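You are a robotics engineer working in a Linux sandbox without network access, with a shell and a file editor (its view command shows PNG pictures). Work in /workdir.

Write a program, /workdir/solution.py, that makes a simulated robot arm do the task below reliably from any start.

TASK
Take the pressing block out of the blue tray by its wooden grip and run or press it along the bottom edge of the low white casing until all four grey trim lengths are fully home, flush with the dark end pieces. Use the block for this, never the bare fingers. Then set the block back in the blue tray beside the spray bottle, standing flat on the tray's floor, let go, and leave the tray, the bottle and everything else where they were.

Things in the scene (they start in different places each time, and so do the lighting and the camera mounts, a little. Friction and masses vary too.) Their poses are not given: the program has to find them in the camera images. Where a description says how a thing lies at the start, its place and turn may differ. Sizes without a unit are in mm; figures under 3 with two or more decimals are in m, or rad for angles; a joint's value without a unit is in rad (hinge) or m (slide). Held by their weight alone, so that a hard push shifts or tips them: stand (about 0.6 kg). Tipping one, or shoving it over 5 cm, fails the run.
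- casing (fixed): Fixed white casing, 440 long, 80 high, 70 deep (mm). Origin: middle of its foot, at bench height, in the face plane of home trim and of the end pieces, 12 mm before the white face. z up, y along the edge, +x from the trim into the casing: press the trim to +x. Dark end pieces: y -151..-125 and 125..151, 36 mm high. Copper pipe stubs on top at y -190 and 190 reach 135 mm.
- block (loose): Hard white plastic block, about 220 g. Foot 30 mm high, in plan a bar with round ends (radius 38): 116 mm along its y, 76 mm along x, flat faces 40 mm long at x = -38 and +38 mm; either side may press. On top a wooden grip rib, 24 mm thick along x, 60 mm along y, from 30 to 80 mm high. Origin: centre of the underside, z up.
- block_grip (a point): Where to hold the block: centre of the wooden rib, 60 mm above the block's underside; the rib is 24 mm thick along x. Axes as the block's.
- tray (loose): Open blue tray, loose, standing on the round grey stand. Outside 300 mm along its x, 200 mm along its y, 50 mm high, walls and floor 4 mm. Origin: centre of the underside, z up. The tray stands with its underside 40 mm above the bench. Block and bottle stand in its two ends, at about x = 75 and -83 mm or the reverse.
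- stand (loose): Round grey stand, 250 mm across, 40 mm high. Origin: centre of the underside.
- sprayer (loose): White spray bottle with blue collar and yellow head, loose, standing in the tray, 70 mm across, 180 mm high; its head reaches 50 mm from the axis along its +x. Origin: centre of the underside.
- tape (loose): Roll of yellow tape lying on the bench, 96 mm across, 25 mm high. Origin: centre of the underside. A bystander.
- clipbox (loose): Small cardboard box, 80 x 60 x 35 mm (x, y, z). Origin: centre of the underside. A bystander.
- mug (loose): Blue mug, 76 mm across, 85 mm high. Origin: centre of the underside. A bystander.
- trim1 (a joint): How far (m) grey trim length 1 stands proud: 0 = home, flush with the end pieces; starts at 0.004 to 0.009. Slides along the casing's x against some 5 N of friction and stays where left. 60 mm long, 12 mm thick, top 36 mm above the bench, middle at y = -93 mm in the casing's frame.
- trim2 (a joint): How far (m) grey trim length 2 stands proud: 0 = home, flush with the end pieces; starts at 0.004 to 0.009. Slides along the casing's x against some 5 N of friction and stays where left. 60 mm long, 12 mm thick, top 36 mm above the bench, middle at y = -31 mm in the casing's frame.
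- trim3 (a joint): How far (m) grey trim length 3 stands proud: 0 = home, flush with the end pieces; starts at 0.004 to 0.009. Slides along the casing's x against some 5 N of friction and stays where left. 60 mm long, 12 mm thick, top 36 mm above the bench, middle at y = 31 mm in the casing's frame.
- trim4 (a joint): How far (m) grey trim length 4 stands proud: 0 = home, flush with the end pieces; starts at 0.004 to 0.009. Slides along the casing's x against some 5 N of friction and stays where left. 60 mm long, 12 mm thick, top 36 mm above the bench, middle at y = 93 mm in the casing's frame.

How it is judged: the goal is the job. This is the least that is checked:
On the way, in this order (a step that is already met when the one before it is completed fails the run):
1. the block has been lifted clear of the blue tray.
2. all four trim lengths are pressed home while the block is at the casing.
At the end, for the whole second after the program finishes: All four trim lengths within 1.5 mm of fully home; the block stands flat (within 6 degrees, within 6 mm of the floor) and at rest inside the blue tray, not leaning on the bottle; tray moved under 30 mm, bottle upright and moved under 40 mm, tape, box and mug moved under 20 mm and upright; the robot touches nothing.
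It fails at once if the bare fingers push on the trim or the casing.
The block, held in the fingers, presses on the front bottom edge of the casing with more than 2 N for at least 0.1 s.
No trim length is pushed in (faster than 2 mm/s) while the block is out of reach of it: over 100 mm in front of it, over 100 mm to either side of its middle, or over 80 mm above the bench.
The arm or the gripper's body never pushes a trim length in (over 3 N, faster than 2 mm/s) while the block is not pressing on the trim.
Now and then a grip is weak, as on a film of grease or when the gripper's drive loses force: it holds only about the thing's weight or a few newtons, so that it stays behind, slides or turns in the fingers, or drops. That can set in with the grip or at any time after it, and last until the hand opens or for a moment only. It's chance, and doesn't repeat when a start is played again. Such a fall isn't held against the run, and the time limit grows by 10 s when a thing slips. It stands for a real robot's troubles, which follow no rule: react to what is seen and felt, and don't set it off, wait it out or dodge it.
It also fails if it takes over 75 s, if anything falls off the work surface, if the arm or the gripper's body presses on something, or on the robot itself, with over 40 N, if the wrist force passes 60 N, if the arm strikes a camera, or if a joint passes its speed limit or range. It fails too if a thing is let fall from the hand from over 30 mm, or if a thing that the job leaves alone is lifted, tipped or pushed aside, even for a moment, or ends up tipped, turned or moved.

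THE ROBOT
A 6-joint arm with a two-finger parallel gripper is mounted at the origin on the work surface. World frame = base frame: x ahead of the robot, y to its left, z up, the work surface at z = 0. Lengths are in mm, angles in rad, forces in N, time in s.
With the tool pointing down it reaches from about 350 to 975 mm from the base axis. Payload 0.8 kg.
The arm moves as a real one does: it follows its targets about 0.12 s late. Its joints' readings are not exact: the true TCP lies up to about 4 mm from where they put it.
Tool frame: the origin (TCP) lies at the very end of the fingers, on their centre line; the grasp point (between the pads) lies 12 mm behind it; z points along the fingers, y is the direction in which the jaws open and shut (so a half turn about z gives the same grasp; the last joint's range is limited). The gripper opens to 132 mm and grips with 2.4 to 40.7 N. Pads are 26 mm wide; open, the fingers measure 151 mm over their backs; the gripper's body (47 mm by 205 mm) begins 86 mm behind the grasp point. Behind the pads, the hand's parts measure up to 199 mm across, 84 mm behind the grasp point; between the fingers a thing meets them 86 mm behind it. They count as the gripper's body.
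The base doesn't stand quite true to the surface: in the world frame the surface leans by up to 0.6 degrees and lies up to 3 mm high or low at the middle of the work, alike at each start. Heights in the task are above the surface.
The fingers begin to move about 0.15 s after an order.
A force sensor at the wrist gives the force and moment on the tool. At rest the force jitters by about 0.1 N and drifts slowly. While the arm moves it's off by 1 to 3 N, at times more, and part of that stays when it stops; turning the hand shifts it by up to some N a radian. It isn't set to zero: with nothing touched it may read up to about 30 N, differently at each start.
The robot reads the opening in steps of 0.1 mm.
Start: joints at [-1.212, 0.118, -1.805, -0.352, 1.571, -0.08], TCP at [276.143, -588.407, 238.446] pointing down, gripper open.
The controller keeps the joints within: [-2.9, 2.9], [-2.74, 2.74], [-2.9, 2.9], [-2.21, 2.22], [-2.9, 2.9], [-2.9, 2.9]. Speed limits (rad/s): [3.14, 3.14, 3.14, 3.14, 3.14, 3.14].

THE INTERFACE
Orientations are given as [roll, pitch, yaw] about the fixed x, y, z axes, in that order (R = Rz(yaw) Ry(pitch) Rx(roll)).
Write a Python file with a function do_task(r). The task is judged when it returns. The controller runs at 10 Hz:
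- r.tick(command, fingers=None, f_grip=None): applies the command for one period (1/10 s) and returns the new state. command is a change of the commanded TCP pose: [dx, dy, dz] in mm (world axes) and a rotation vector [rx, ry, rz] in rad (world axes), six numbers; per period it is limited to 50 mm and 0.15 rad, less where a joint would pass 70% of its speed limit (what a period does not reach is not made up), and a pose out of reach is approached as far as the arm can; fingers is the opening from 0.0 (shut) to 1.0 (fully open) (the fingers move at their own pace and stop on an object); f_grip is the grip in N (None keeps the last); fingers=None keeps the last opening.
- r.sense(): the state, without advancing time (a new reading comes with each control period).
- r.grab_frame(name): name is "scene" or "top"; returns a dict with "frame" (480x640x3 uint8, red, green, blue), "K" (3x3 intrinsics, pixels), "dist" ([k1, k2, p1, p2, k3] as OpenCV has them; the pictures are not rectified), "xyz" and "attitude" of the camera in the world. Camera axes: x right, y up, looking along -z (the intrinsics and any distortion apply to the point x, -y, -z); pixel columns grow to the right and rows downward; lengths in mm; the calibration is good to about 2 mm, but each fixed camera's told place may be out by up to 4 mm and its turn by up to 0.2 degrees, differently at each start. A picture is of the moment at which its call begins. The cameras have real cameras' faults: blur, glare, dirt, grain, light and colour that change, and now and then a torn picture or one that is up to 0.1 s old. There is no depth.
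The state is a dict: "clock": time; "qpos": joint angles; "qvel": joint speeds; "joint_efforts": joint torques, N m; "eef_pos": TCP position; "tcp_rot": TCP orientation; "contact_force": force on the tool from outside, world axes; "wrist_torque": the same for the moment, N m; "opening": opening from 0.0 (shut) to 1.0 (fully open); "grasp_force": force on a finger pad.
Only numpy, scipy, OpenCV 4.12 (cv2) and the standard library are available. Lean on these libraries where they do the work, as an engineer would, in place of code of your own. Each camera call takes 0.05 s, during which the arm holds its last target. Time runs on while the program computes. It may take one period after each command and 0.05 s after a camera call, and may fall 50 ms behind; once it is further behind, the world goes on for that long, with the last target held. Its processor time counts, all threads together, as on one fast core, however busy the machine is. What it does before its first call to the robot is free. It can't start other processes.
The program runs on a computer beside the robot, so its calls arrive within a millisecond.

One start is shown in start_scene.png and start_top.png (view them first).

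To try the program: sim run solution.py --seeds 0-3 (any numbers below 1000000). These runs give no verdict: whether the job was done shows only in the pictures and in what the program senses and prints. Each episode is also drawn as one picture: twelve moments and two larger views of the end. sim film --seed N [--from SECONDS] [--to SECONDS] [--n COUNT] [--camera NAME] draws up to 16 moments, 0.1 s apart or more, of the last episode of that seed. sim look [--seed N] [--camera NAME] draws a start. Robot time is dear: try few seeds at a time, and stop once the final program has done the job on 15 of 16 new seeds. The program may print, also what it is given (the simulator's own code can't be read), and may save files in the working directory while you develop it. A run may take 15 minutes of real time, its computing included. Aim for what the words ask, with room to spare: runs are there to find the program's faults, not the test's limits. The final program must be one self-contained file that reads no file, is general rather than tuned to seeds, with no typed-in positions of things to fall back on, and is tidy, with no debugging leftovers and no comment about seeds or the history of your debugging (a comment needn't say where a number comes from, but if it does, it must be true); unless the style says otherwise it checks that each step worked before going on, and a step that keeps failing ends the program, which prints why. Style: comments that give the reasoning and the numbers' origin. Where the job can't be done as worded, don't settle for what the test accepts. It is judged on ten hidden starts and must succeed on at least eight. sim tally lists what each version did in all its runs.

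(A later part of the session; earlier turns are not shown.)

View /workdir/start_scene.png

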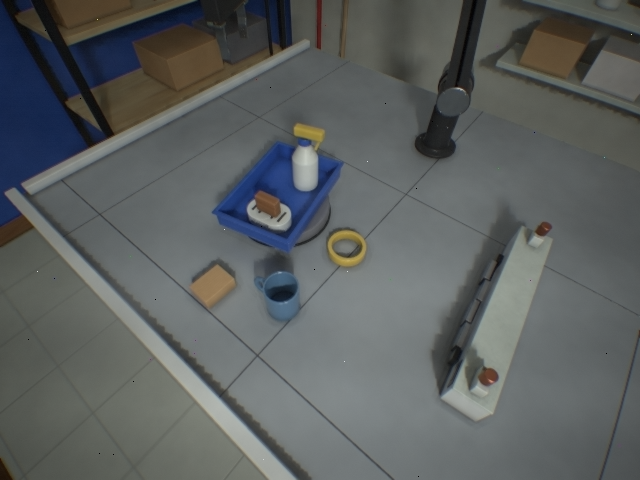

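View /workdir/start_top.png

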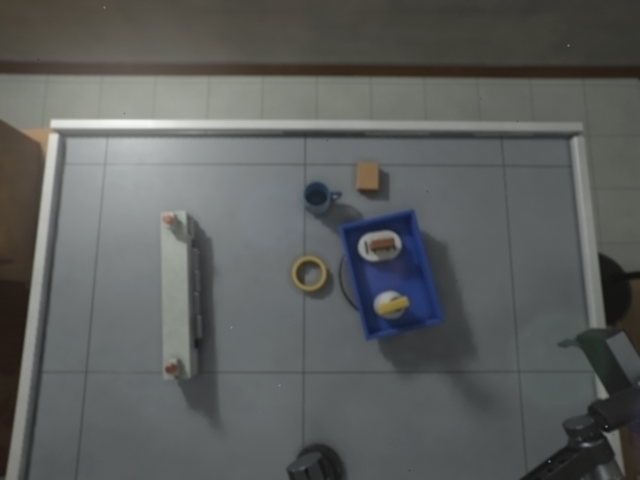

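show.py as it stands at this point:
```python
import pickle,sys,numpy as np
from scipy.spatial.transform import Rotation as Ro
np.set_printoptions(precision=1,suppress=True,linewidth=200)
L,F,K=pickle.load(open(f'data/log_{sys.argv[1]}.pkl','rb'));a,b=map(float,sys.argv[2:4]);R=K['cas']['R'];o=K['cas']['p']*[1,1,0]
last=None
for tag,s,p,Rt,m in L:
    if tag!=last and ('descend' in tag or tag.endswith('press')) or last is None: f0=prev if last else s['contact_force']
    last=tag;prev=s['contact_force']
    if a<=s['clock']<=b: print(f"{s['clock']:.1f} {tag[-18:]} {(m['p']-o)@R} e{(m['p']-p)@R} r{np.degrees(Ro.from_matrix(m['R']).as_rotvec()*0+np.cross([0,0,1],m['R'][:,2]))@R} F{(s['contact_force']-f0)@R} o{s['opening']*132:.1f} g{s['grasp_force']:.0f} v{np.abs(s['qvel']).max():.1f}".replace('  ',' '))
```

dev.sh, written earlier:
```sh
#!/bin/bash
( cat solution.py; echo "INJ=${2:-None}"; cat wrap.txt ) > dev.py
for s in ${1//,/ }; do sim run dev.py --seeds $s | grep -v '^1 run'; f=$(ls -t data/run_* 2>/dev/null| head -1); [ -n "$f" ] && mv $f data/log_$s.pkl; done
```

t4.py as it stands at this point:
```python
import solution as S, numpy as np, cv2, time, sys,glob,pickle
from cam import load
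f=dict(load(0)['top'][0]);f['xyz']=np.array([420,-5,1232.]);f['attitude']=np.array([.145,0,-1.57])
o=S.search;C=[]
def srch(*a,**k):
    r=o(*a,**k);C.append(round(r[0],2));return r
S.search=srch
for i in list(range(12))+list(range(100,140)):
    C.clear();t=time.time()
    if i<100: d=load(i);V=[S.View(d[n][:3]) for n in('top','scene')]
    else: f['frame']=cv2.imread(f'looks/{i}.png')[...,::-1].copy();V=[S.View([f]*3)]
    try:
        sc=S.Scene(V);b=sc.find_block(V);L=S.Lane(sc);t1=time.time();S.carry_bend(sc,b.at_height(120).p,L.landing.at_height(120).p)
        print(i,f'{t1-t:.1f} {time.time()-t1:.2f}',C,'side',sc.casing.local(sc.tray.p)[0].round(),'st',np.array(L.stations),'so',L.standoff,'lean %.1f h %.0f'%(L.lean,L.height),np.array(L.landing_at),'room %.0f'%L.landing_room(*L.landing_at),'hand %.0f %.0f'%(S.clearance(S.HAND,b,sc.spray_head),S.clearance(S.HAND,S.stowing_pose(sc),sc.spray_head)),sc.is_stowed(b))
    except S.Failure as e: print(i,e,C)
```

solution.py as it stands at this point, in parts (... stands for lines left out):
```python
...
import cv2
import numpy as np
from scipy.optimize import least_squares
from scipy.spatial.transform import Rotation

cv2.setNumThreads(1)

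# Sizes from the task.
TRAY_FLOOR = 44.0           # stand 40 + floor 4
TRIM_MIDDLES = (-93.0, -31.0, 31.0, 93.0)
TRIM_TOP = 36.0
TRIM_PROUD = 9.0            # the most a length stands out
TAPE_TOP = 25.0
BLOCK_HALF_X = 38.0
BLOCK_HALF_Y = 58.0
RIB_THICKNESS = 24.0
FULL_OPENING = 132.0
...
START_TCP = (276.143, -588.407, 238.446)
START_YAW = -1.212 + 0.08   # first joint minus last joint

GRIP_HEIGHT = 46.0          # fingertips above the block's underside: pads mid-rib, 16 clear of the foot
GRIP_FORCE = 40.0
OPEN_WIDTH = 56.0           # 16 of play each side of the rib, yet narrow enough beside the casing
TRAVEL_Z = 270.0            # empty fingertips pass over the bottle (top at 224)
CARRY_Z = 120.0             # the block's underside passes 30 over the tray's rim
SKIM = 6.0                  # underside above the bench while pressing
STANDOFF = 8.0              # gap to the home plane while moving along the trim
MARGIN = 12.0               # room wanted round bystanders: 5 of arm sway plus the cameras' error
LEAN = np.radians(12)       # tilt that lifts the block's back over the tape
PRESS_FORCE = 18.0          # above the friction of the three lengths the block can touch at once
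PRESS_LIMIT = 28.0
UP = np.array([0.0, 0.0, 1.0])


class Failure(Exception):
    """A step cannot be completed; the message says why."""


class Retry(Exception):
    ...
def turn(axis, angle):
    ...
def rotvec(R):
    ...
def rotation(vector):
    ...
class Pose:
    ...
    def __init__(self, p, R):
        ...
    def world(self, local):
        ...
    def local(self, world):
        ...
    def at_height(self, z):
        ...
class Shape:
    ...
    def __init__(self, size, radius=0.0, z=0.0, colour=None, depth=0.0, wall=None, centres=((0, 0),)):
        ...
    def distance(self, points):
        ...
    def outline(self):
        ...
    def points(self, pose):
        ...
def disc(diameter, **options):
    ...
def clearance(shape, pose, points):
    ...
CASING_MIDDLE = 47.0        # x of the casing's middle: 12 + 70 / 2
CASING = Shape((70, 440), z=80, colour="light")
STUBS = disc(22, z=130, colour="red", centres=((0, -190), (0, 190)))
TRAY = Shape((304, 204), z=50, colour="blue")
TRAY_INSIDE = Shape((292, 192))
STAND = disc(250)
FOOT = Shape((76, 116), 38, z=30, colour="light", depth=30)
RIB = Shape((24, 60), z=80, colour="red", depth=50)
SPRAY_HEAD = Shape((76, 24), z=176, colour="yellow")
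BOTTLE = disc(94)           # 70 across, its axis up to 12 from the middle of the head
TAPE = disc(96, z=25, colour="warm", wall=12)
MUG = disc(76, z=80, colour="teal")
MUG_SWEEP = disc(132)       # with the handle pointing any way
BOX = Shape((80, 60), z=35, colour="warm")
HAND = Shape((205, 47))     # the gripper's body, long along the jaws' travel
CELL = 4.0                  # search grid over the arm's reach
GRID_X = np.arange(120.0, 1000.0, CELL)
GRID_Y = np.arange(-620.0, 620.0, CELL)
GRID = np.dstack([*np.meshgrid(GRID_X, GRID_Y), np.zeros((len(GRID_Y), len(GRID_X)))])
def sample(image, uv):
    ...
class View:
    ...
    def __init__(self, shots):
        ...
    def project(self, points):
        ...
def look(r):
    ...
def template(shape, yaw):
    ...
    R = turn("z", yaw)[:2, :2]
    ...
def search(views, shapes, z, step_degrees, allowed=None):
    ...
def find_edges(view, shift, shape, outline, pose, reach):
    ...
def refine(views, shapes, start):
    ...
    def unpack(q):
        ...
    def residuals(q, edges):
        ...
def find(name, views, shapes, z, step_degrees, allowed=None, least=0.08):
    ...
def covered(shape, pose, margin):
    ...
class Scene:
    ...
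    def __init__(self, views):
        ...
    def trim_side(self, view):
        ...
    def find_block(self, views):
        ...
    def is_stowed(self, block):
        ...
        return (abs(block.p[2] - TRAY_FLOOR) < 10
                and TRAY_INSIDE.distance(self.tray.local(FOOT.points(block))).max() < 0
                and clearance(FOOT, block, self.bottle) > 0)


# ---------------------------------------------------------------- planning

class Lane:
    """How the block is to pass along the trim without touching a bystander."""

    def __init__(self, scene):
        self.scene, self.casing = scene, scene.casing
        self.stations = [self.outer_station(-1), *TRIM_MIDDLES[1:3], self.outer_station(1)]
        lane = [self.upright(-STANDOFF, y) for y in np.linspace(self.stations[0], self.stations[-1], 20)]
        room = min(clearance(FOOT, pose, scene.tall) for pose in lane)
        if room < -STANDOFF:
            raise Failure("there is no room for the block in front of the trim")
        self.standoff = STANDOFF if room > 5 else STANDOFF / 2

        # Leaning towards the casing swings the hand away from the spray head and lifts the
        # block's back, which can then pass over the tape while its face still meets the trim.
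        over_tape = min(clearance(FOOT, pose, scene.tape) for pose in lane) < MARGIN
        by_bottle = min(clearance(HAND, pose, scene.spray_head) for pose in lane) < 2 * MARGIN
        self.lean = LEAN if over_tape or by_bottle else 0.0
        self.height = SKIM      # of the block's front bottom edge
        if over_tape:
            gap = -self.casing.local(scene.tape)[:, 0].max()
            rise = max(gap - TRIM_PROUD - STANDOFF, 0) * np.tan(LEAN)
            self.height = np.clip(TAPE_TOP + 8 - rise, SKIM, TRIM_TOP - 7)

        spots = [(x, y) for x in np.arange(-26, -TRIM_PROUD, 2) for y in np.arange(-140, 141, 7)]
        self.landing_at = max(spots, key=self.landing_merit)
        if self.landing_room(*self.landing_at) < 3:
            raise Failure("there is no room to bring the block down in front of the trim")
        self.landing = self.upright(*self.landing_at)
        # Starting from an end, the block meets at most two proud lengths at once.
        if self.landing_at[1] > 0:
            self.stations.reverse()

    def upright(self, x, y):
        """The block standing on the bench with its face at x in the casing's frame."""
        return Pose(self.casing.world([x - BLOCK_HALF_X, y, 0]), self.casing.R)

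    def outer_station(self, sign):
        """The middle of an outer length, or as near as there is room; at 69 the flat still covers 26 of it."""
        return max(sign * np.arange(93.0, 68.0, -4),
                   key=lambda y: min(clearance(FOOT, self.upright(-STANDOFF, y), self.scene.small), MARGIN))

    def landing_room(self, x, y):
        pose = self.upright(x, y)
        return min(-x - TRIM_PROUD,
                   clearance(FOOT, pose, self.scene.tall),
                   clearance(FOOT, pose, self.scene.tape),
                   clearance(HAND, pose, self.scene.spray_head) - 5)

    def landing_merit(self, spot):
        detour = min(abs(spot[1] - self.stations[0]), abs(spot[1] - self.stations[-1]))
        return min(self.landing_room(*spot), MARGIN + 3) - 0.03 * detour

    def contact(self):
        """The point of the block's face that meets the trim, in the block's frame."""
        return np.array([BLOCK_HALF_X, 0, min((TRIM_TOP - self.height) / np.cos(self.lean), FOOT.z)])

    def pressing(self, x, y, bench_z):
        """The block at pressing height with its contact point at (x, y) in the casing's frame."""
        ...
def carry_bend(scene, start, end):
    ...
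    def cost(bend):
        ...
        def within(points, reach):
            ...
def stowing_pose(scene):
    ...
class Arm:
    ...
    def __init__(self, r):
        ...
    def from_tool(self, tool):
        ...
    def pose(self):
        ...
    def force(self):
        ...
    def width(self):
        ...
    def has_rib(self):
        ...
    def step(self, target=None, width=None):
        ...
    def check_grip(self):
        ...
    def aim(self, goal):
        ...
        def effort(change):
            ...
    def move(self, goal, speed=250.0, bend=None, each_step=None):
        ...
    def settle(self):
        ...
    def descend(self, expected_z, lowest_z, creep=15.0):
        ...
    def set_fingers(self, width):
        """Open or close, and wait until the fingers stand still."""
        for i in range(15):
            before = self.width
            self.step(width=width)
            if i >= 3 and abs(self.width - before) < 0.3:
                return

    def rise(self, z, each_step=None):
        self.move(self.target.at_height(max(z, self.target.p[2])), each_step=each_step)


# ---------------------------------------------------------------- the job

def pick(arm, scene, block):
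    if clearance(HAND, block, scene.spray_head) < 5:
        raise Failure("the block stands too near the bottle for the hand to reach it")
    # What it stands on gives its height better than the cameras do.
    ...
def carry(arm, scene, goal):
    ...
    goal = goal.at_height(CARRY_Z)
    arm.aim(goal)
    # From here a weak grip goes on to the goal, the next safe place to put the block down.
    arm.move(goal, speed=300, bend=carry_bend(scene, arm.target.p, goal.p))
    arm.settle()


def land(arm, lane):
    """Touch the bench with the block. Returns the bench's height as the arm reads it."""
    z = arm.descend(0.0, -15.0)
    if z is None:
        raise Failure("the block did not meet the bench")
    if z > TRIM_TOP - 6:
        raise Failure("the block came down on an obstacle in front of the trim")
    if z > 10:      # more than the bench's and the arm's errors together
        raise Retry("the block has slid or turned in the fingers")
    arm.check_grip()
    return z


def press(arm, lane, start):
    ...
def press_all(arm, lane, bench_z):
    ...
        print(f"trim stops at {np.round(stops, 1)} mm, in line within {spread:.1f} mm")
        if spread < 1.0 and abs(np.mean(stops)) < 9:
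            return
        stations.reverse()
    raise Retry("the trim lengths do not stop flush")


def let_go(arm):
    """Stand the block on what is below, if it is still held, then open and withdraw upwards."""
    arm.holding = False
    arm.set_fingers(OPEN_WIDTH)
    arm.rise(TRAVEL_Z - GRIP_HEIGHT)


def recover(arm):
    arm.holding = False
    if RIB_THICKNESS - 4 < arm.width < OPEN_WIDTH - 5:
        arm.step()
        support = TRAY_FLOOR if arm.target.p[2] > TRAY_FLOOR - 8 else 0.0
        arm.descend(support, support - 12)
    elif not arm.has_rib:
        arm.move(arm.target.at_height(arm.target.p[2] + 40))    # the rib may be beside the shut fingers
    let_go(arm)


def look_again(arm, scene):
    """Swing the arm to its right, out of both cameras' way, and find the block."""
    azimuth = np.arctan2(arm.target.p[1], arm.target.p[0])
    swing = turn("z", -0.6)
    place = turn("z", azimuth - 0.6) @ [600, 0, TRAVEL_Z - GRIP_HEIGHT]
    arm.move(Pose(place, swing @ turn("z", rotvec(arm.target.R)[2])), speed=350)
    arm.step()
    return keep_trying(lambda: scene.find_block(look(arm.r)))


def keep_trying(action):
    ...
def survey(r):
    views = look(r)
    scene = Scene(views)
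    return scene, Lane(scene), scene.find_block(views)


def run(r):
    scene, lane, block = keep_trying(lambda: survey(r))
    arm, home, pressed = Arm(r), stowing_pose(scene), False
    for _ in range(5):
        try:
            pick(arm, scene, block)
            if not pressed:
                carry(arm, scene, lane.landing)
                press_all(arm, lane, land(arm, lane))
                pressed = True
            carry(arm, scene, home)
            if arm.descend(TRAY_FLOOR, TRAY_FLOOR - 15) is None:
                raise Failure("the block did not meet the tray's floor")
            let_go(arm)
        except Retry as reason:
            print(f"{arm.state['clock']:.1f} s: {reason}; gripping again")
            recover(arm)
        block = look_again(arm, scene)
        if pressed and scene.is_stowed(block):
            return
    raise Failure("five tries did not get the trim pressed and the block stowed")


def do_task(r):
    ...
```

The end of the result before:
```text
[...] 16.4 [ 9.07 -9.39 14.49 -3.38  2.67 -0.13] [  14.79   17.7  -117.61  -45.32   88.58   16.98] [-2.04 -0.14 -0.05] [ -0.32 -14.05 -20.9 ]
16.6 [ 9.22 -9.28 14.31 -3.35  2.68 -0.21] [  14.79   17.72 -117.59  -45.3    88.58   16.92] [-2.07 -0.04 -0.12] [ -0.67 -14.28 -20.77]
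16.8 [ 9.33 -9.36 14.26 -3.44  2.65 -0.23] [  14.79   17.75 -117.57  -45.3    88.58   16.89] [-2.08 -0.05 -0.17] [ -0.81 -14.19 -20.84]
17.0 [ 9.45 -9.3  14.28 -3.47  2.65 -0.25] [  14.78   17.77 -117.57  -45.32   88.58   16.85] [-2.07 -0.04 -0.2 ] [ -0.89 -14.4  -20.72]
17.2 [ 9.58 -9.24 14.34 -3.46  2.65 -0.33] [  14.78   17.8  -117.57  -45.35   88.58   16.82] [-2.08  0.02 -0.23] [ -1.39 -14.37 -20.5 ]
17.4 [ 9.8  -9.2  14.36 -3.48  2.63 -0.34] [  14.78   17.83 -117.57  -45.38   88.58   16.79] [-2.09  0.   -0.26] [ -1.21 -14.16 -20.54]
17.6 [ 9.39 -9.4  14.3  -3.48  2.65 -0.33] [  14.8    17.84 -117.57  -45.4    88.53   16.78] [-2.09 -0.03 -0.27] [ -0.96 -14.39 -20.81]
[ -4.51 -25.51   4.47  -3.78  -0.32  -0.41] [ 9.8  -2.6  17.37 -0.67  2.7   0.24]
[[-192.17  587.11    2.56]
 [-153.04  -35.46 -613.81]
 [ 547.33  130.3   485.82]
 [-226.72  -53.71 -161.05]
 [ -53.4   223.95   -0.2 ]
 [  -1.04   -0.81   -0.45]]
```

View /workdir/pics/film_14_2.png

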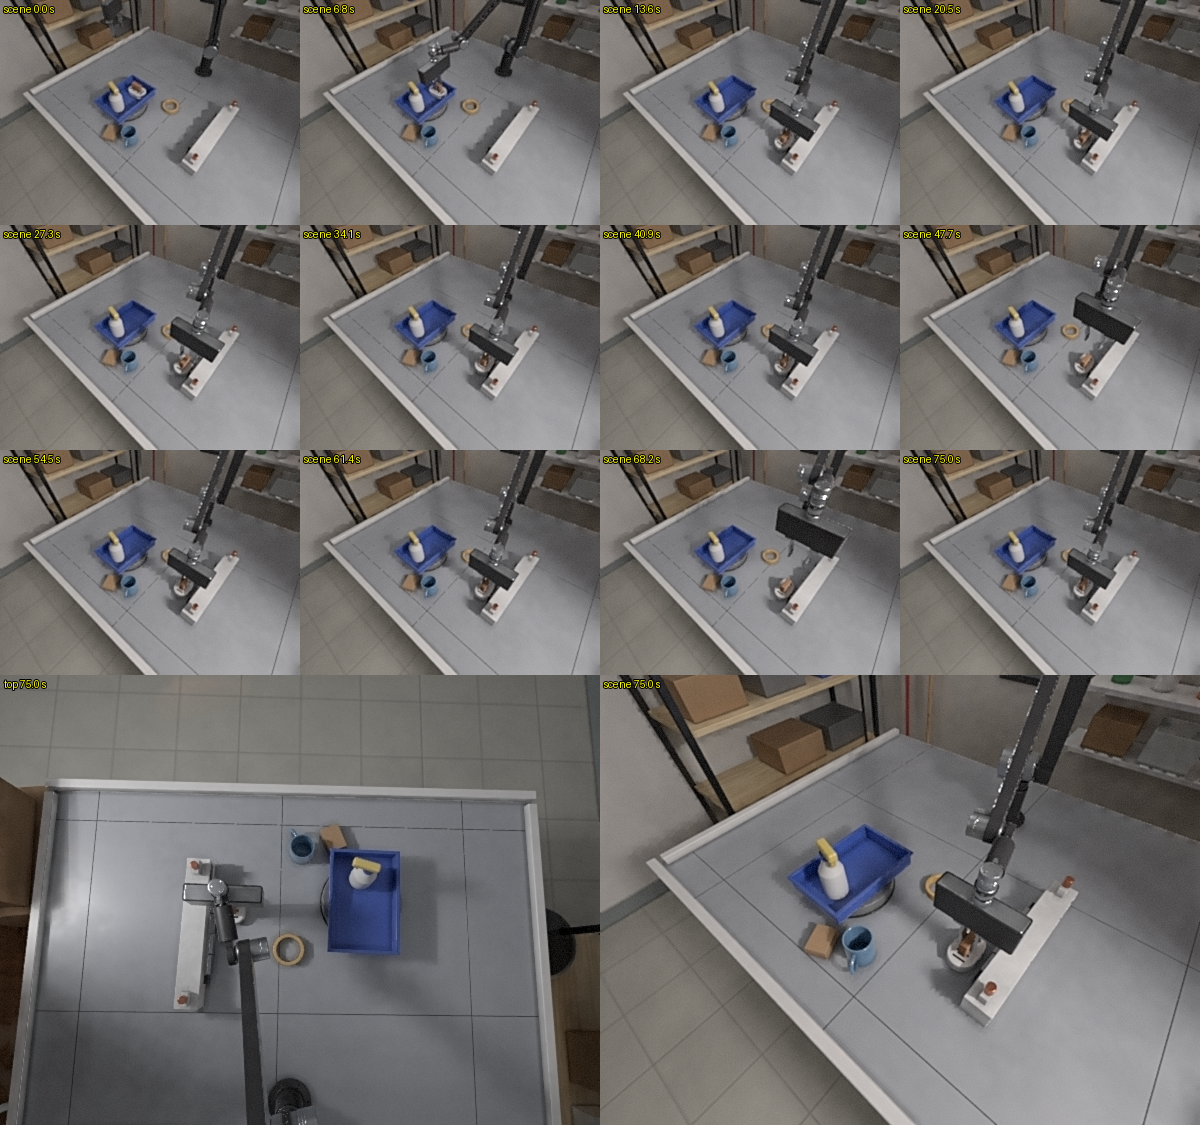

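```bash
cd /workdir; python3 - <<'E'
import re
s=open('solution.py').read()
def rep(a,b):
    global s
    assert s.count(a)==1,(s.count(a),a)
    s=s.replace(a,b)
def between(a,b,new):
    global s
    i=s.index(a);j=s.index(b,i);s=s[:i]+new+s[j:]
rep('''TRIM_MIDDLES = (-93.0, -31.0, 31.0, 93.0)''','''TRIM_MIDDLES = np.array([-93.0, -31.0, 31.0, 93.0])''')
rep('''PRESS_FORCE = 18.0          # above the friction of the three lengths the block can touch at once
PRESS_LIMIT = 28.0
''','''# The wrist's motor gives only about 11 N at the block, too little for two lengths at
# once. So each press is set back from its length's middle: the block's 40 of flat then
# bridges that length and the home piece before it, and its round end misses the next.
SET_BACK = 24.0
PRESS_FORCE = 11.0          # twice the friction of one length
PRESS_LIMIT = 20.0
''')
rep('''STANDOFF = 8.0 ''','''APPROACH = 20.0             # gap to the home plane until it is found by touch: 9 proud plus errors
STANDOFF = 8.0 ''')
between('class Lane:','    def contact(self):','''class Lane:
    """How the block is to work along the trim, in direction +1 or -1, without touching a bystander."""

    def __init__(self, scene, direction):
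        self.scene, self.casing = scene, scene.casing
        self.stations = direction * (TRIM_MIDDLES - SET_BACK)
        self.stops = {}         # station -> x at which the block stopped there
        spots = [(x, y) for x in np.arange(-28, -TRIM_PROUD, 2) for y in np.arange(-138, 139, 6)]
        self.landing_at = max(spots, key=self.landing_merit)
        self.landing = self.upright(*self.landing_at)
        self.approach = max(self.landing_at[0], -APPROACH)

        route = [self.upright(self.approach, y) for y in np.linspace(self.landing_at[1], self.stations[0], 8)]
        route += [self.upright(-STANDOFF, y) for y in np.linspace(self.stations[0], self.stations[-1], 20)]

        def least_room(shape, points):
            return min(clearance(shape, pose, points) for pose in route)

        self.room = min(least_room(FOOT, scene.tall), self.landing_room(*self.landing_at))
        # Leaning towards the casing swings the hand away from the spray head and lifts the
        # block's back, which can then pass over the tape while its face still meets the trim.
        over_tape = least_room(FOOT, scene.tape) < MARGIN
        self.lean = LEAN if over_tape or least_room(HAND, scene.spray_head) < 2 * MARGIN else 0.0
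        self.height = SKIM      # of the block's front bottom edge
        if over_tape:
            gap = -self.casing.local(scene.tape)[:, 0].max()
            rise = max(gap - APPROACH, 0) * np.tan(LEAN)
            self.height = np.clip(TAPE_TOP + 7 - rise, SKIM, TRIM_TOP - 8)
        # Room comes first, then staying low, then a short way from the landing.
        self.merit = min(self.room, MARGIN) - 3 * over_tape - 0.01 * abs(self.landing_at[1] - self.stations[0])

    def upright(self, x, y):
        """The block standing on the bench with its face at x in the casing's frame."""
        return Pose(self.casing.world([x - BLOCK_HALF_X, y, 0]), self.casing.R)

    def landing_room(self, x, y):
        pose = self.upright(x, y)
        return min(-x - TRIM_PROUD,
                   clearance(FOOT, pose, self.scene.tall),
                   clearance(FOOT, pose, self.scene.tape),
                   clearance(HAND, pose, self.scene.spray_head) - 5)

    def landing_merit(self, spot):
        return min(self.landing_room(*spot), MARGIN + 5) - 0.05 * abs(spot[1] - self.stations[0]) + 0.01 * spot[0]

''')
between('def land(arm','def let_go','''def land(arm):
    """Touch the bench with the block. Returns the bench's height as the arm reads it."""
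    z = arm.descend(0.0, -12.0)
    if z is None or z > 8:      # more than the bench's and the arm's errors
        raise Retry("the block has slid or turned in the fingers")
    arm.check_grip()
    return z


def press(arm, lane):
    """Push until the trim stops giving. Returns the stop's x in the casing's frame.

    The wrist is soft (about 0.6 N/mm), so the target runs on well past the stop. The
    give also lifts or lowers the block, which is fed back to hold its height.
    """
    inward = lane.casing.R[:, 0]
    start, rest, depths = arm.target, arm.force, []
    for _ in range(30):
        sag = np.clip(start.p[2] - arm.pose.p[2], -3, 3)
        arm.step(Pose(arm.target.p + 2.0 * inward + 0.2 * sag * UP, start.R))
        arm.check_grip()
        depths.append(lane.casing.local(arm.pose.world(lane.contact()))[0])
        push = (rest - arm.force) @ inward
        if push > PRESS_FORCE and len(depths) > 3 and depths[-1] - depths[-3] < 0.4:
            return depths[-1]
        # At this depth the block has missed the trim; the fingers are still 15 from the white face.
        if push > PRESS_LIMIT or depths[-1] > 12:
            break
    raise Retry("the block found no firm stop at the trim")


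def press_all(arm, lane, bench_z):
    """Press each length not yet done, and all again if the four stops do not lie in one line."""
    front = lane.approach
    arm.move(lane.landing.at_height(bench_z + lane.height + BLOCK_HALF_X * np.sin(lane.lean)))
    arm.move(lane.pressing(front, lane.landing_at[1], bench_z))
    arm.settle()
    for order in (lane.stations, lane.stations[::-1]):
        for y in order:
            if y in lane.stops:
                continue
            if lane.stops and front == lane.approach:       # after a new grip the home plane is known
                front = np.median(list(lane.stops.values())) - STANDOFF
                arm.move(lane.pressing(front, lane.landing_at[1], bench_z), speed=120)
            start = lane.pressing(front, y, bench_z)
            arm.move(start, speed=120, each_step=arm.check_grip)
            arm.step()
            try:
                lane.stops[y] = press(arm, lane)
            except Retry:
                arm.holding = False
                arm.move(start, speed=100)
                raise
            front = lane.stops[y] - STANDOFF
            arm.move(lane.pressing(front, y, bench_z), speed=100)
        # The first stop is also on an end piece. A slope is the cameras' error in yaw,
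        # under a degree; a length that is still proud shows as a step.
        stops = np.array([lane.stops.pop(y) for y in lane.stations])
        slope = np.clip(np.polyfit(lane.stations, stops, 1)[0], -0.015, 0.015)
        spread = np.ptp(stops - slope * lane.stations)
        print(f"trim stops at {np.round(stops, 1)} mm, in line within {spread:.1f} mm")
        if spread < 1.0:
            return
    raise Retry("the trim lengths do not stop flush")


''')
between('def let_go','def look_again','''def let_go(arm):
    arm.holding = False
    arm.set_fingers(OPEN_WIDTH)
    arm.rise(TRAVEL_Z - GRIP_HEIGHT)


def recover(arm, scene):
    """Stand the block on what is below, if it is still between the fingers, and withdraw."""
    arm.holding = False
    if not arm.has_rib:
        arm.rise(arm.target.p[2] + 40)      # opening here could shove the fallen block
    elif arm.width < OPEN_WIDTH - 5:
        arm.step()
        support = TRAY_FLOOR if TRAY.distance(scene.tray.local(arm.target.p)) < 0 else 0.0
        arm.descend(support, support - 12)
    let_go(arm)


''')
rep('recover(arm)\n','recover(arm, scene)\n')
rep('land(arm, lane))','land(arm))')
rep('''            if arm.descend(TRAY_FLOOR, TRAY_FLOOR - 15) is None:
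                raise Failure("the block did not meet the tray's floor")
''','''            # No touch this low means that the floor is pushing the block up through a weak grip.
            arm.descend(TRAY_FLOOR, TRAY_FLOOR - 12)
''')
rep('''    return scene, Lane(scene), scene.find_block(views)''','''    lane = max((Lane(scene, direction) for direction in (1, -1)), key=lambda option: option.merit)
    if lane.room < -STANDOFF:
        raise Failure("there is no room for the block in front of the trim")
    return scene, lane, scene.find_block(views)''')
rep('''    def rise(self, z, each_step=None):
        self.move(''','''    def rise(self, z, each_step=None):
        # A slow start takes up the wrist's friction, which otherwise swings the hand by 12.
        for _ in range(3 if z > self.target.p[2] + 10 else 0):
            self.step(self.target.at_height(self.target.p[2] + 3))
        self.move(''')
open('solution.py','w').write(s)
s=open('wrap.txt').read()
s=s.replace('def land(arm,lane):','def land(arm):').replace('_land(arm,lane)','_land(arm)')
open('wrap.txt','w').write(s)
s=open('t4.py').read()
s=s.replace("L=S.Lane(sc)","L=max((S.Lane(sc,k) for k in (1,-1)),key=lambda o:o.merit)").replace("'so',L.standoff,","").replace("L.landing_room(*L.landing_at)","L.room").replace(",C,'side'",",'side'")
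open('t4.py','w').write(s)
E
OMP_NUM_THREADS=1 python3 t4.py | awk '/lean 0.2/ || !/room 17/ || NR<4'; ./dev.sh 2; python3 show.py 2 11.5 23
```

```text
0 1.6 0.04 side -485.0 st [-117.  -55.    7.   69.] lean 0.0 h 6 [ -26. -120.] room 17 hand 42 43 True
1 1.3 0.04 side -470.0 st [-117.  -55.    7.   69.] lean 0.0 h 6 [ -26. -120.] room 17 hand 40 44 True
2 1.2 0.03 side -453.0 st [-117.  -55.    7.   69.] lean 0.0 h 6 [ -26. -120.] room 17 hand 33 33 True
4 1.1 0.03 side -360.0 st [117.  55.  -7. -69.] lean 0.2 h 18 [-26. 114.] room 17 hand 42 50 True
9 1.3 0.04 side -495.0 st [-117.  -55.    7.   69.] lean 0.2 h 19 [ -26. -120.] room 17 hand 39 36 True
11 1.2 0.03 side -351.0 st [-117.  -55.    7.   69.] lean 0.2 h 18 [ -26. -120.] room 17 hand 43 49 True
107 1.9 0.07 side -411.0 st [117.  55.  -7. -69.] lean 0.2 h 19 [-26. 114.] room 17 hand 32 46 True
111 1.7 0.06 side -466.0 st [117.  55.  -7. -69.] lean 0.2 h 17 [-26.  42.] room 17 hand 36 31 True
117 2.0 0.06 side -278.0 st [-117.  -55.    7.   69.] lean 0.2 h 6 [ -26. -132.] room 17 hand 31 33 True
121 1.7 0.06 side -350.0 st [117.  55.  -7. -69.] lean 0.2 h 24 [-26.  24.] room 17 hand 37 39 True
122 1.9 0.06 side -233.0 st [117.  55.  -7. -69.] lean 0.2 h 23 [-26. 102.] room 17 hand 35 35 True
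123 2.2 0.05 side -382.0 st [-117.  -55.    7.   69.] lean 0.2 h 17 [ -26. -120.] room 17 hand 49 49 True
127 2.0 0.06 side -385.0 st [-117.  -55.    7.   69.] lean 0.2 h 20 [ -26. -120.] room 17 hand 44 41 True
135 1.9 0.06 side -303.0 st [117.  55.  -7. -69.] lean 0.2 h 28 [-26. -12.] room 17 hand 35 43 True
138 1.9 0.06 side -365.0 st [117.  55.  -7. -69.] lean 0.2 h 16 [-26. 114.] room 17 hand 31 31 True
seed 2: ran (38.88 s, 0.97 s of it while the program computed)
  peaks (forces smoothed over 0.04 s; joint_speed as a share of its limit): {'wrist_N': 12.47, 'joint_speed': 0.29}
  printed:
    lane [-117.  -55.    7.   69.] lean 0.00 h 6.0 [ -26. -120.] block [ 83. -11.   1.]
    bench 0.7
    trim stops at [-5.2 -4.9 -4.6 -4.4] mm, in line within 0.1 mm
    seen [ 519. -207.   45.] in tray [76.  1.  1.] 180.0
    done: the trim is home and the block is back in the tray
seed 2 drawn, picture: /workdir/pics/film_15_2.png
11.5 land/land/descend [ -64.3 -120.8  17.2] e[-0.3 -0.8 5.1] r[-0. 0. 0.] F[ 0. -0.3 -0.7] o23.8 g40 v0.1
11.6 land/land/descend [ -64.2 -120.6  13. ] e[-0.2 -0.6 4. ] r[-0. 0. 0.] F[ 0.2 -0.6 -0.5] o23.8 g40 v0.1
11.7 land/land/descend [ -64.2 -120.5  9.8] e[-0.2 -0.5 3. ] r[-0. 0. 0.] F[ 0.4 -0.2 0.4] o23.8 g40 v0.1
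11.8 land/land/descend [ -64.2 -120.4  7.4] e[-0.2 -0.4 2.3] r[-0. 0. 0.] F[-0.3 -0.2 0.3] o23.8 g40 v0.0
11.9 land/land/descend [ -64.1 -120.3  5.5] e[-0.1 -0.3 1.9] r[-0. 0. 0.] F[ 0. -0.4 0.3] o23.8 g40 v0.0
12.0 land/land/descend [ -64.1 -120.3  4. ] e[-0.1 -0.3 1.9] r[-0. -0. 0.] F[ 0.1 -0.2 0. ] o23.8 g40 v0.0
12.1 land/land/descend [ -64.1 -120.2  2.4] e[-0.1 -0.2 1.8] r[-0. -0. 0.] F[-0. -0.5 -0.3] o23.8 g40 v0.0
12.2 land/land/descend [ -64.1 -120.5  1.1] e[-0.1 -0.5 2. ] r[-0.1 0.  0. ] F[-0.4 -0.9 0.8] o23.8 g40 v0.1
12.3 land/land/descend [ -63.8 -121.8  0.9] e[ 0.2 -1.8 3.3] r[-0.3 -0.  0. ] F[0.3 0.4 2.6] o23.8 g40 v0.1
12.4 land/land/descend [ -63.9 -123.   0.7] e[ 0.1 -3.  4.6] r[-0.5 0.1 0. ] F[0.4 1.1 5.1] o23.8 g40 v0.0
12.5 land/land/descend [ -63.8 -123.5  0.7] e[ 0.2 -3.5 0. ] r[-0.5 0.1 0. ] F[-0.3 1.2 6.4] o23.8 g40 v0.0
12.6 press_all/move [ -63.9 -123.2  0.7] e[ 0.1 -3.2 -3. ] r[-0.4 0.1 0. ] F[-0.2 -1.1 5.1] o23.8 g40 v0.2
12.7 press_all/move [ -64.7 -120.9  1. ] e[-0.7 -0.9 -5.7] r[0. 0.1 0. ] F[-0.3 -2.  3.8] o23.8 g40 v0.1
12.8 press_all/move [ -65.1 -118.5  1.5] e[-4.1 1.5 -5.1] r[ 0.5 -0.1 0. ] F[ 0.6 -0.7 2.3] o23.8 g40 v0.0
12.9 press_all/move [ -65.3 -118.   1.6] e[-7.3 2. -5. ] r[ 0.6 -0.1 0. ] F[ 0.3 -0.3 1.6] o23.8 g40 v0.1
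13.0 press_all/settle [ -65.2 -117.6  1.6] e[-7.2 2.4 -5.1] r[0.6 0. 0. ] F[ 0.1 -0.5 1.7] o23.8 g40 v0.0
13.1 press_all/settle [ -64.9 -117.   1.7] e[-6.9 3. -5. ] r[0.6 0.2 0. ] F[-0.1 -0.8 1.2] o23.8 g40 v0.1
13.2 press_all/settle [ -61.9 -115.8  1.8] e[-3.9 4.2 -4.9] r[ 0.7 -0.  0. ] F[ 0.1 -0.4 0.2] o23.8 g40 v0.1
13.3 press_all/settle [ -60.3 -115.   1.8] e[-2.3 5. -4.9] r[0.7 0. 0. ] F[ 0.4 -0.3 -0.1] o23.8 g40 v0.0
13.4 press_all/settle [ -58.6 -115.5  2.7] e[-0.6 4.5 -3.9] r[ 0.6 -0.  0. ] F[-0.1 -0.1 -0.1] o23.8 g40 v0.0
13.5 press_all/settle [ -57.7 -117.3  4.5] e[ 0.3 2.7 -2.1] r[ 0.4 -0.1 0. ] F[ 0.3 -0.4 0. ] o23.8 g40 v0.0
13.6 press_all/settle [ -57.2 -118.2  5.5] e[ 0.8 1.8 -1.2] r[ 0.3 -0.1 0. ] F[-0.3 -0.1 0.2] o23.8 g40 v0.0
13.7 press_all/settle [ -57. -118.7  5.9] e[ 1.  1.3 -0.7] r[ 0.2 -0.1 0. ] F[ 0. -0.1 -0.3] o23.8 g40 v0.0
13.8 press_all/move [ -56.9 -118.9  6.3] e[ 1.1 -0.4 -0.3] r[ 0.1 -0.1 0. ] F[-0.3 -0.2 -0.3] o23.8 g40 v0.0
13.9 press_all/move [ -56.4 -119.5  7.8] e[ 1.6 -2.5 1.1] r[-0.1 -0.2 0. ] F[ 0.5 -0.3 0.1] o23.8 g40 v0.0
14.0 press_all [ -56.2 -120.8  9.9] e[ 1.8 -3.8 3.2] r[-0.3 -0.2 0. ] F[ 0. -0.1 -0. ] o23.8 g40 v0.0
14.1 press_all/press [ -56.5 -120.7  9.9] e[-0.5 -3.7 3.9] r[-0.3 -0.1 0. ] F[-0. -0.4 -0.3] o23.8 g40 v0.0
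14.2 press_all/press [ -55.5 -120.4  10. ] e[-1.5 -3.4 4.5] r[-0.4 -0.1 0. ] F[-0.2 0.2 -0.3] o23.8 g40 v0.0
14.3 press_all/press [ -52.6 -120.1  10.4] e[-0.6 -3.1 5.5] r[-0.4 -0.3 0. ] F[ 0.5 -0.5 -0.2] o23.8 g40 v0.0
14.4 press_all/press [ -51.3 -119.4  10.1] e[-1.3 -2.4 5.8] r[-0.5 -0.1 0. ] F[-0.1 -0.  0.4] o23.8 g40 v0.1
14.5 press_all/press [ -51.3 -119.3  8.6] e[-3.3 -2.3 4.9] r[-0.5 0.2 0. ] F[-0.7 0.3 -0.1] o23.8 g40 v0.0
14.6 press_all/press [ -51.3 -117.8  5.4] e[-5.3 -0.8 2.1] r[-0.2 0.5 0. ] F[-0.9 0.2 0.4] o23.8 g40 v0.1
14.7 press_all/press [ -51.3 -117.5  3.7] e[-7.3 -0.5 0.2] r[-0.2 0.8 0. ] F[-1.9 -0.4 0.8] o23.8 g40 v0.0
14.8 press_all/press [ -51.4 -116.9  2.4] e[-9.4 0.1 -1.7] r[-0.1 1.  0. ] F[-3.1 -0.4 0.4] o23.8 g40 v0.0
14.9 press_all/press [ -51.4 -116.7  1.9] e[-11.4  0.3 -2.9] r[-0.2 1.3 0. ] F[-4.4 -0.2 0.9] o23.8 g40 v0.0
15.0 press_all/press [ -51. -116.6  1.9] e[-13.  0.4 -3.4] r[-0.1 1.5 0. ] F[-5.5 -0.3 0.4] o23.8 g40 v0.0
15.1 press_all/press [ -49.5 -116.5  2. ] e[-13.5  0.5 -3.9] r[-0.1 1.6 0. ] F[-4.9 -1.1 -0.2] o23.8 g40 v0.0
15.2 press_all/press [ -47.9 -116.2  2.2] e[-13.9  0.8 -4.3] r[-0.1 1.7 0. ] F[-5.1 -1.3 -0.6] o23.8 g40 v0.0
15.3 press_all/press [ -45.9 -116.   2.5] e[-13.9  1.  -4.6] r[-0.  1.7 0. ] F[-5. -0.8 -0.3] o23.8 g40 v0.0
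15.4 press_all/press [ -44.4 -115.8  2.8] e[-14.4  1.2 -4.9] r[0. 1.8 0. ] F[-5.4 -0.9 -0.6] o23.8 g40 v0.1
15.5 press_all/press [ -44.5 -115.8  3.1] e[-16.5  1.2 -5.3] r[0. 2.1 0. ] F[-6.9 -0. -0. ] o23.8 g40 v0.1
15.6 press_all/press [ -44.6 -115.7  3.2] e[-18.6  1.3 -5.7] r[0. 2.4 0. ] F[-7.6 0.3 0.6] o23.8 g40 v0.0
15.7 press_all/press [ -44.7 -115.7  3.4] e[-20.7  1.3 -6.1] r[0. 2.7 0. ] F[-8.3 0.8 0.9] o23.8 g40 v0.0
15.8 press_all/press [ -44.9 -115.8  3.7] e[-22.9  1.2 -6.5] r[0. 3. 0.] F[-8.9 1.4 1.2] o23.8 g40 v0.1
15.9 press_all/press [ -45. -115.8  3.9] e[-25.  1.2 -6.9] r[0. 3.3 0. ] F[-9.6 1.7 1.6] o23.8 g40 v0.1
16.0 press_all/press [ -45.1 -115.9  4. ] e[-27.1  1.1 -7.3] r[-0.  3.6 0. ] F[-10.5  1.9  1.4] o23.8 g40 v0.1
16.1 press_all/press [ -45.2 -116.   4.2] e[-29.2  1.  -7.7] r[-0.  3.9 0. ] F[-11.  2.3  1.1] o23.8 g40 v0.1
16.2 press_all/press [ -45.3 -116.1  4.3] e[-31.3  0.9 -8. ] r[-0.  4.2 0. ] F[-11.8  2.4  1.3] o23.8 g40 v0.0
16.3 press_all/move [ -45.4 -116.1  4.4] e[-28.9  0.9 -7.6] r[-0.  4.4 0. ] F[-12.  2.3  1.5] o23.8 g40 v0.0
16.4 press_all/move [ -45.4 -116.2  4.4] e[-22.1  0.8 -6.5] r[-0.  4.3 0. ] F[-11.7  2.1  0.9] o23.8 g40 v0.0
16.5 press_all/move [ -45.1 -116.2  3.9] e[-12.5  0.8 -5.6] r[0.2 3.6 0. ] F[-10.4  1.8 -0.7] o23.8 g40 v0.2
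16.6 press_all/move [ -44.6 -116.4  3.2] e[-2.7 0.6 -4.9] r[0.3 2.4 0. ] F[-6.5 1.6 -0.5] o23.8 g40 v0.3
16.7 press_all/move [ -44.1 -116.3  2.3] e[ 4.7 0.7 -4.8] r[0.5 1. 0. ] F[-4.2 -0. -1.2] o23.8 g40 v0.2
16.8 press_all/move [ -44. -116.1  3. ] e[ 7.2 0.9 -3.7] r[ 0.5 -0.  0. ] F[-2.  0.2 -0.3] o23.8 g40 v0.1
16.9 press_all/move [ -44.2 -115.7  4.6] e[ 7.1 -0.6 -2.1] r[ 0.3 -0.6 0. ] F[-1.1 -0.2 0.3] o23.8 g40 v0.1
17.0 press_all/move [ -44.2 -114.   6.3] e[ 7. -4.3 -0.3] r[ 0.2 -0.7 0. ] F[-0.3 -1.3 0.1] o23.8 g40 v0.1
17.1 press_all/move [ -44.5 -108.8  7.2] e[ 6.7 -7.3 0.5] r[ 0.1 -0.9 0. ] F[ 1.1 0. -0.5] o23.8 g40 v0.2
17.2 press_all/move [ -47.8 -101.1  7.1] e[ 3.5 -9.7 0.4] r[ 0.1 -0.7 0. ] F[ 0.9 -0.2 -0.3] o23.8 g40 v0.2
17.3 press_all/move [-52.2 -92.3  7.1] e[ -1. -11.7  0.4] r[-0. -0. 0.] F[ 0.4 -0.6 0.3] o23.8 g40 v0.3
17.4 press_all/move [-50.9 -81.4  7.1] e[ 0.3 -10.9  0.4] r[ 0. -0.2 0. ] F[ 0.8 -0. -0.4] o23.8 g40 v0.3
17.5 press_all/move [-51.8 -71.6  7. ] e[-0.6 -9.3 0.4] r[-0. -0. 0.] F[0.3 0.2 0.1] o23.8 g40 v0.2
17.6 press_all/move [-51.9 -63.4  6.9] e[-0.6 -6.5 0.3] r[ 0. -0. 0.] F[-0.6 -0.1 0.9] o23.8 g40 v0.2
17.7 press_all/move [-51.9 -57.9  6.8] e[-0.6 -2.9 0.2] r[-0. 0. 0.] F[-0.6 0.1 -0.4] o23.8 g40 v0.1
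17.8 press_all [-51.9 -55.8  6.9] e[-0.6 -0.8 0.2] r[-0.  0.1 0. ] F[-0.1 -0.2 0. ] o23.8 g40 v0.0
17.9 press_all/press [-51.9 -55.6  6.9] e[-2.6 -0.6 0.3] r[-0.1 0.1 0. ] F[-0.6 0.3 0.1] o23.8 g40 v0.0
18.0 press_all/press [-51.8 -55.5  7. ] e[-4.6 -0.5 0.4] r[-0.2 0.4 0. ] F[-1.3 -0.  0.4] o23.8 g40 v0.0
18.1 press_all/press [-51.9 -55.4  7. ] e[-6.6 -0.4 0.5] r[-0.2 0.7 0. ] F[-1.8 -0.3 0.5] o23.8 g40 v0.1
18.2 press_all/press [-51.9 -55.3  7.1] e[-8.7 -0.3 0.6] r[-0.3 0.9 0. ] F[-3.1 -0.8 0.7] o23.8 g40 v0.0
18.3 press_all/press [-52. -55.2  7. ] e[-10.7 -0.2  0.6] r[-0.4 1.2 0. ] F[-4.4 -0.7 1.6] o23.8 g40 v0.1
18.4 press_all/press [-51.3 -55.1  5.9] e[-12.1 -0.1 -0.4] r[-0.3 1.4 0. ] F[-5.1 -0.1 1.4] o23.8 g40 v0.0
18.5 press_all/press [-49. -55.1  5.8] e[-11.8 -0.1 -0.7] r[-0.3 1.4 0. ] F[-4.6 -0.1 0.2] o23.8 g40 v0.0
18.6 press_all/press [-47. -55.1  5.8] e[-11.8 -0.1 -0.9] r[-0.3 1.4 0. ] F[-5.3 -0.1 1. ] o23.8 g40 v0.0
18.7 press_all/press [-45.2 -55.1  5.8] e[-12.  -0.1 -1. ] r[-0.3 1.4 0. ] F[-5. -0.7 0.8] o23.8 g40 v0.0
18.8 press_all/press [-44.2 -55.1  5.8] e[-13.  -0.1 -1.2] r[-0.3 1.6 0. ] F[-5.6 0.2 1.2] o23.8 g40 v0.1
18.9 press_all/press [-44.3 -55.2  5.6] e[-15.  -0.2 -1.6] r[-0.4 1.9 0. ] F[-6.7 0.6 1.2] o23.8 g40 v0.1
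19.0 press_all/press [-44.4 -55.4  5.4] e[-17.1 -0.4 -2. ] r[-0.4 2.2 0. ] F[-7.6 1.  1.3] o23.8 g40 v0.1
19.1 press_all/press [-44.5 -55.5  5.3] e[-19.2 -0.5 -2.4] r[-0.4 2.5 0. ] F[-8.5 0.9 1.8] o23.8 g40 v0.1
19.2 press_all/press [-44.6 -55.7  5.2] e[-21.3 -0.7 -2.8] r[-0.4 2.8 0. ] F[-9.1 1.3 2. ] o23.8 g40 v0.1
19.3 press_all/press [-44.6 -55.9  5.1] e[-23.4 -0.9 -3.2] r[-0.5 3.1 0. ] F[-9.7 1.7 2. ] o23.8 g40 v0.1
19.4 press_all/press [-44.7 -56.  5. ] e[-25.4 -1.  -3.5] r[-0.5 3.4 0. ] F[-10.4  1.7  1.5] o23.8 g40 v0.1
19.5 press_all/press [-44.8 -56.2  5. ] e[-27.6 -1.2 -3.9] r[-0.5 3.8 0. ] F[-11.1  1.8  1.9] o23.8 g40 v0.1
19.6 press_all/move [-44.9 -56.3  5. ] e[-25.4 -1.3 -3.8] r[-0.6 3.9 0. ] F[-11.5  1.9  1.5] o23.8 g40 v0.0
19.7 press_all/move [-44.9 -56.3  5. ] e[-19.2 -1.3 -3.4] r[-0.6 3.9 0. ] F[-11.3  1.8  1.7] o23.8 g40 v0.0
19.8 press_all/move [-44.7 -56.3  4.5] e[-10.6 -1.3 -3.3] r[-0.3 3.3 0. ] F[-9.2 1.3 0.2] o23.8 g40 v0.2
19.9 press_all/move [-44.2 -56.2  4. ] e[-1.7 -1.2 -3.2] r[-0.  2.1 0. ] F[-5.6 0.1 -1.9] o23.8 g40 v0.2
20.0 press_all/move [-43.7 -55.6  4.6] e[ 4.9 -0.6 -2.2] r[0.2 0.8 0. ] F[-3.5 -0.2 -0.4] o23.8 g40 v0.2
20.1 press_all/move [-43.8 -55.  5.6] e[ 7.1 0. -1.1] r[ 0.2 -0.1 0. ] F[-1.8 -0.1 -0.5] o23.8 g40 v0.1
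20.2 press_all/move [-43.9 -54.2  6.6] e[ 7. -1.1 -0.1] r[ 0.2 -0.6 0. ] F[-0.3 -0.5 -0.5] o23.8 g40 v0.0
20.3 press_all/move [-44. -52.1  7.4] e[ 7. -4.3 0.7] r[ 0.1 -0.8 0. ] F[-0.6 -0.7 0.4] o23.8 g40 v0.1
20.4 press_all/move [-44.7 -46.6  7.5] e[ 6.2 -7.1 0.8] r[ 0.2 -0.9 0. ] F[0.1 0.2 0.3] o23.8 g40 v0.2
20.5 press_all/move [-49. -39.5  7.1] e[ 1.9 -10.1  0.4] r[ 0.1 -0.4 0. ] F[ 0.5 0.8 -1.1] o23.8 g40 v0.2
20.6 press_all/move [-51.3 -30.2  7.1] e[ -0.4 -11.6  0.4] r[ 0. -0.2 0. ] F[ 0.8 0.4 -0.6] o23.8 g40 v0.2
20.7 press_all/move [-49.9 -19.  7. ] e[ 1.1 -10.5  0.3] r[ 0.1 -0.4 0. ] F[ 1. -0.5 -0.2] o23.8 g40 v0.2
20.8 press_all/move [-51.5 -9.5  6.9] e[-0.6 -9.3 0.3] r[-0. 0. 0.] F[-0.1 1.1 0.3] o23.8 g40 v0.2
20.9 press_all/move [-50.6 -1.  6.9] e[ 0.3 -6.1 0.2] r[ 0. -0.1 0. ] F[0.2 0.5 0.7] o23.8 g40 v0.1
21.0 press_all/move [-50.6  4.4  6.8] e[ 0.3 -2.6 0.2] r[-0. 0. 0.] F[0.9 0.1 0.7] o23.8 g40 v0.1
21.1 press_all [-50.6  6.6  6.8] e[ 0.3 -0.4 0.2] r[-0. 0. 0.] F[-0.1 0.2 0.1] o23.8 g40 v0.0
21.2 press_all/press [-50.6  6.8  6.9] e[-1.7 -0.2 0.2] r[-0. 0. 0.] F[ 0.2 0.2 -0. ] o23.8 g40 v0.0
21.3 press_all/press [-50.6  6.7  7. ] e[-3.7 -0.3 0.3] r[-0.1 0.1 0. ] F[ 0.2 -0.3 0.1] o23.8 g40 v0.1
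21.4 press_all/press [-50.6  7.  6.9] e[-5.7 -0.  0.4] r[-0.2 0.4 0. ] F[-0.9 -0.4 0.1] o23.8 g40 v0.1
21.5 press_all/press [-50.6  7.1  7. ] e[-7.7 0.1 0.5] r[-0.3 0.8 0. ] F[-2. -0.4 0.4] o23.8 g40 v0.1
21.6 press_all/press [-50.7  7.6  5.9] e[-9.8 0.6 -0.6] r[-0.3 1.1 0. ] F[-2.9 0.  0.5] o23.8 g40 v0.0
21.7 press_all/press [-50.7  7.6  4.8] e[-11.8  0.6 -1.8] r[-0.2 1.5 0. ] F[-5.2 0.3 1.1] o23.8 g40 v0.1
21.8 press_all/press [-48.6  7.3  4.7] e[-11.7  0.3 -2.2] r[-0.2 1.4 0. ] F[-5.8 -0.3 0.2] o23.8 g40 v0.1
21.9 press_all/press [-46.6  7.4  4.7] e[-11.7  0.4 -2.6] r[-0.2 1.4 0. ] F[-5.2 -0.3 -0. ] o23.8 g40 v0.1
22.0 press_all/press [-44.8  7.6  4.8] e[-11.9  0.6 -3. ] r[-0.2 1.5 0. ] F[-5.8 -0.4 -0.1] o23.8 g40 v0.1
22.1 press_all/press [-43.9  7.6  4.9] e[-13.  0.6 -3.2] r[-0.2 1.7 0. ] F[-6.1 0.6 0.7] o23.8 g40 v0.1
22.2 press_all/press [-44.  7.5  4.9] e[-15.1  0.5 -3.5] r[-0.2 2.  0. ] F[-7.2 1.  1. ] o23.8 g40 v0.1
22.3 press_all/press [-44.1  7.2  5. ] e[-17.2  0.2 -3.9] r[-0.3 2.3 0. ] F[-8.2 1.2 1.5] o23.8 g40 v0.1
22.4 press_all/press [-44.2  7.  4.9] e[-19.3  0.  -4.2] r[-0.3 2.6 0. ] F[-9.  1.5 1.2] o23.8 g40 v0.1
22.5 press_all/press [-44.3  6.8  4.9] e[-21.4 -0.2 -4.6] r[-0.4 3.  0. ] F[-9.6 1.6 1.3] o23.8 g40 v0.1
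22.6 press_all/press [-44.4  6.5  4.9] e[-23.5 -0.5 -5. ] r[-0.4 3.3 0. ] F[-10.6  1.7  1.6] o23.8 g40 v0.1
22.7 press_all/press [-44.5  6.3  4.9] e[-25.6 -0.7 -5.3] r[-0.4 3.6 0. ] F[-10.9  2.2  1.7] o23.8 g40 v0.1
22.8 press_all/press [-44.6  6.  4.9] e[-27.7 -1.  -5.7] r[-0.5 3.9 0. ] F[-11.7  2.  1.6] o23.8 g40 v0.1
22.9 press_all/move [-44.7  5.9  4.9] e[-25.5 -1.1 -5.4] r[-0.5 4.1 0. ] F[-12.1  2.2  1.3] o23.8 g40 v0.0
```

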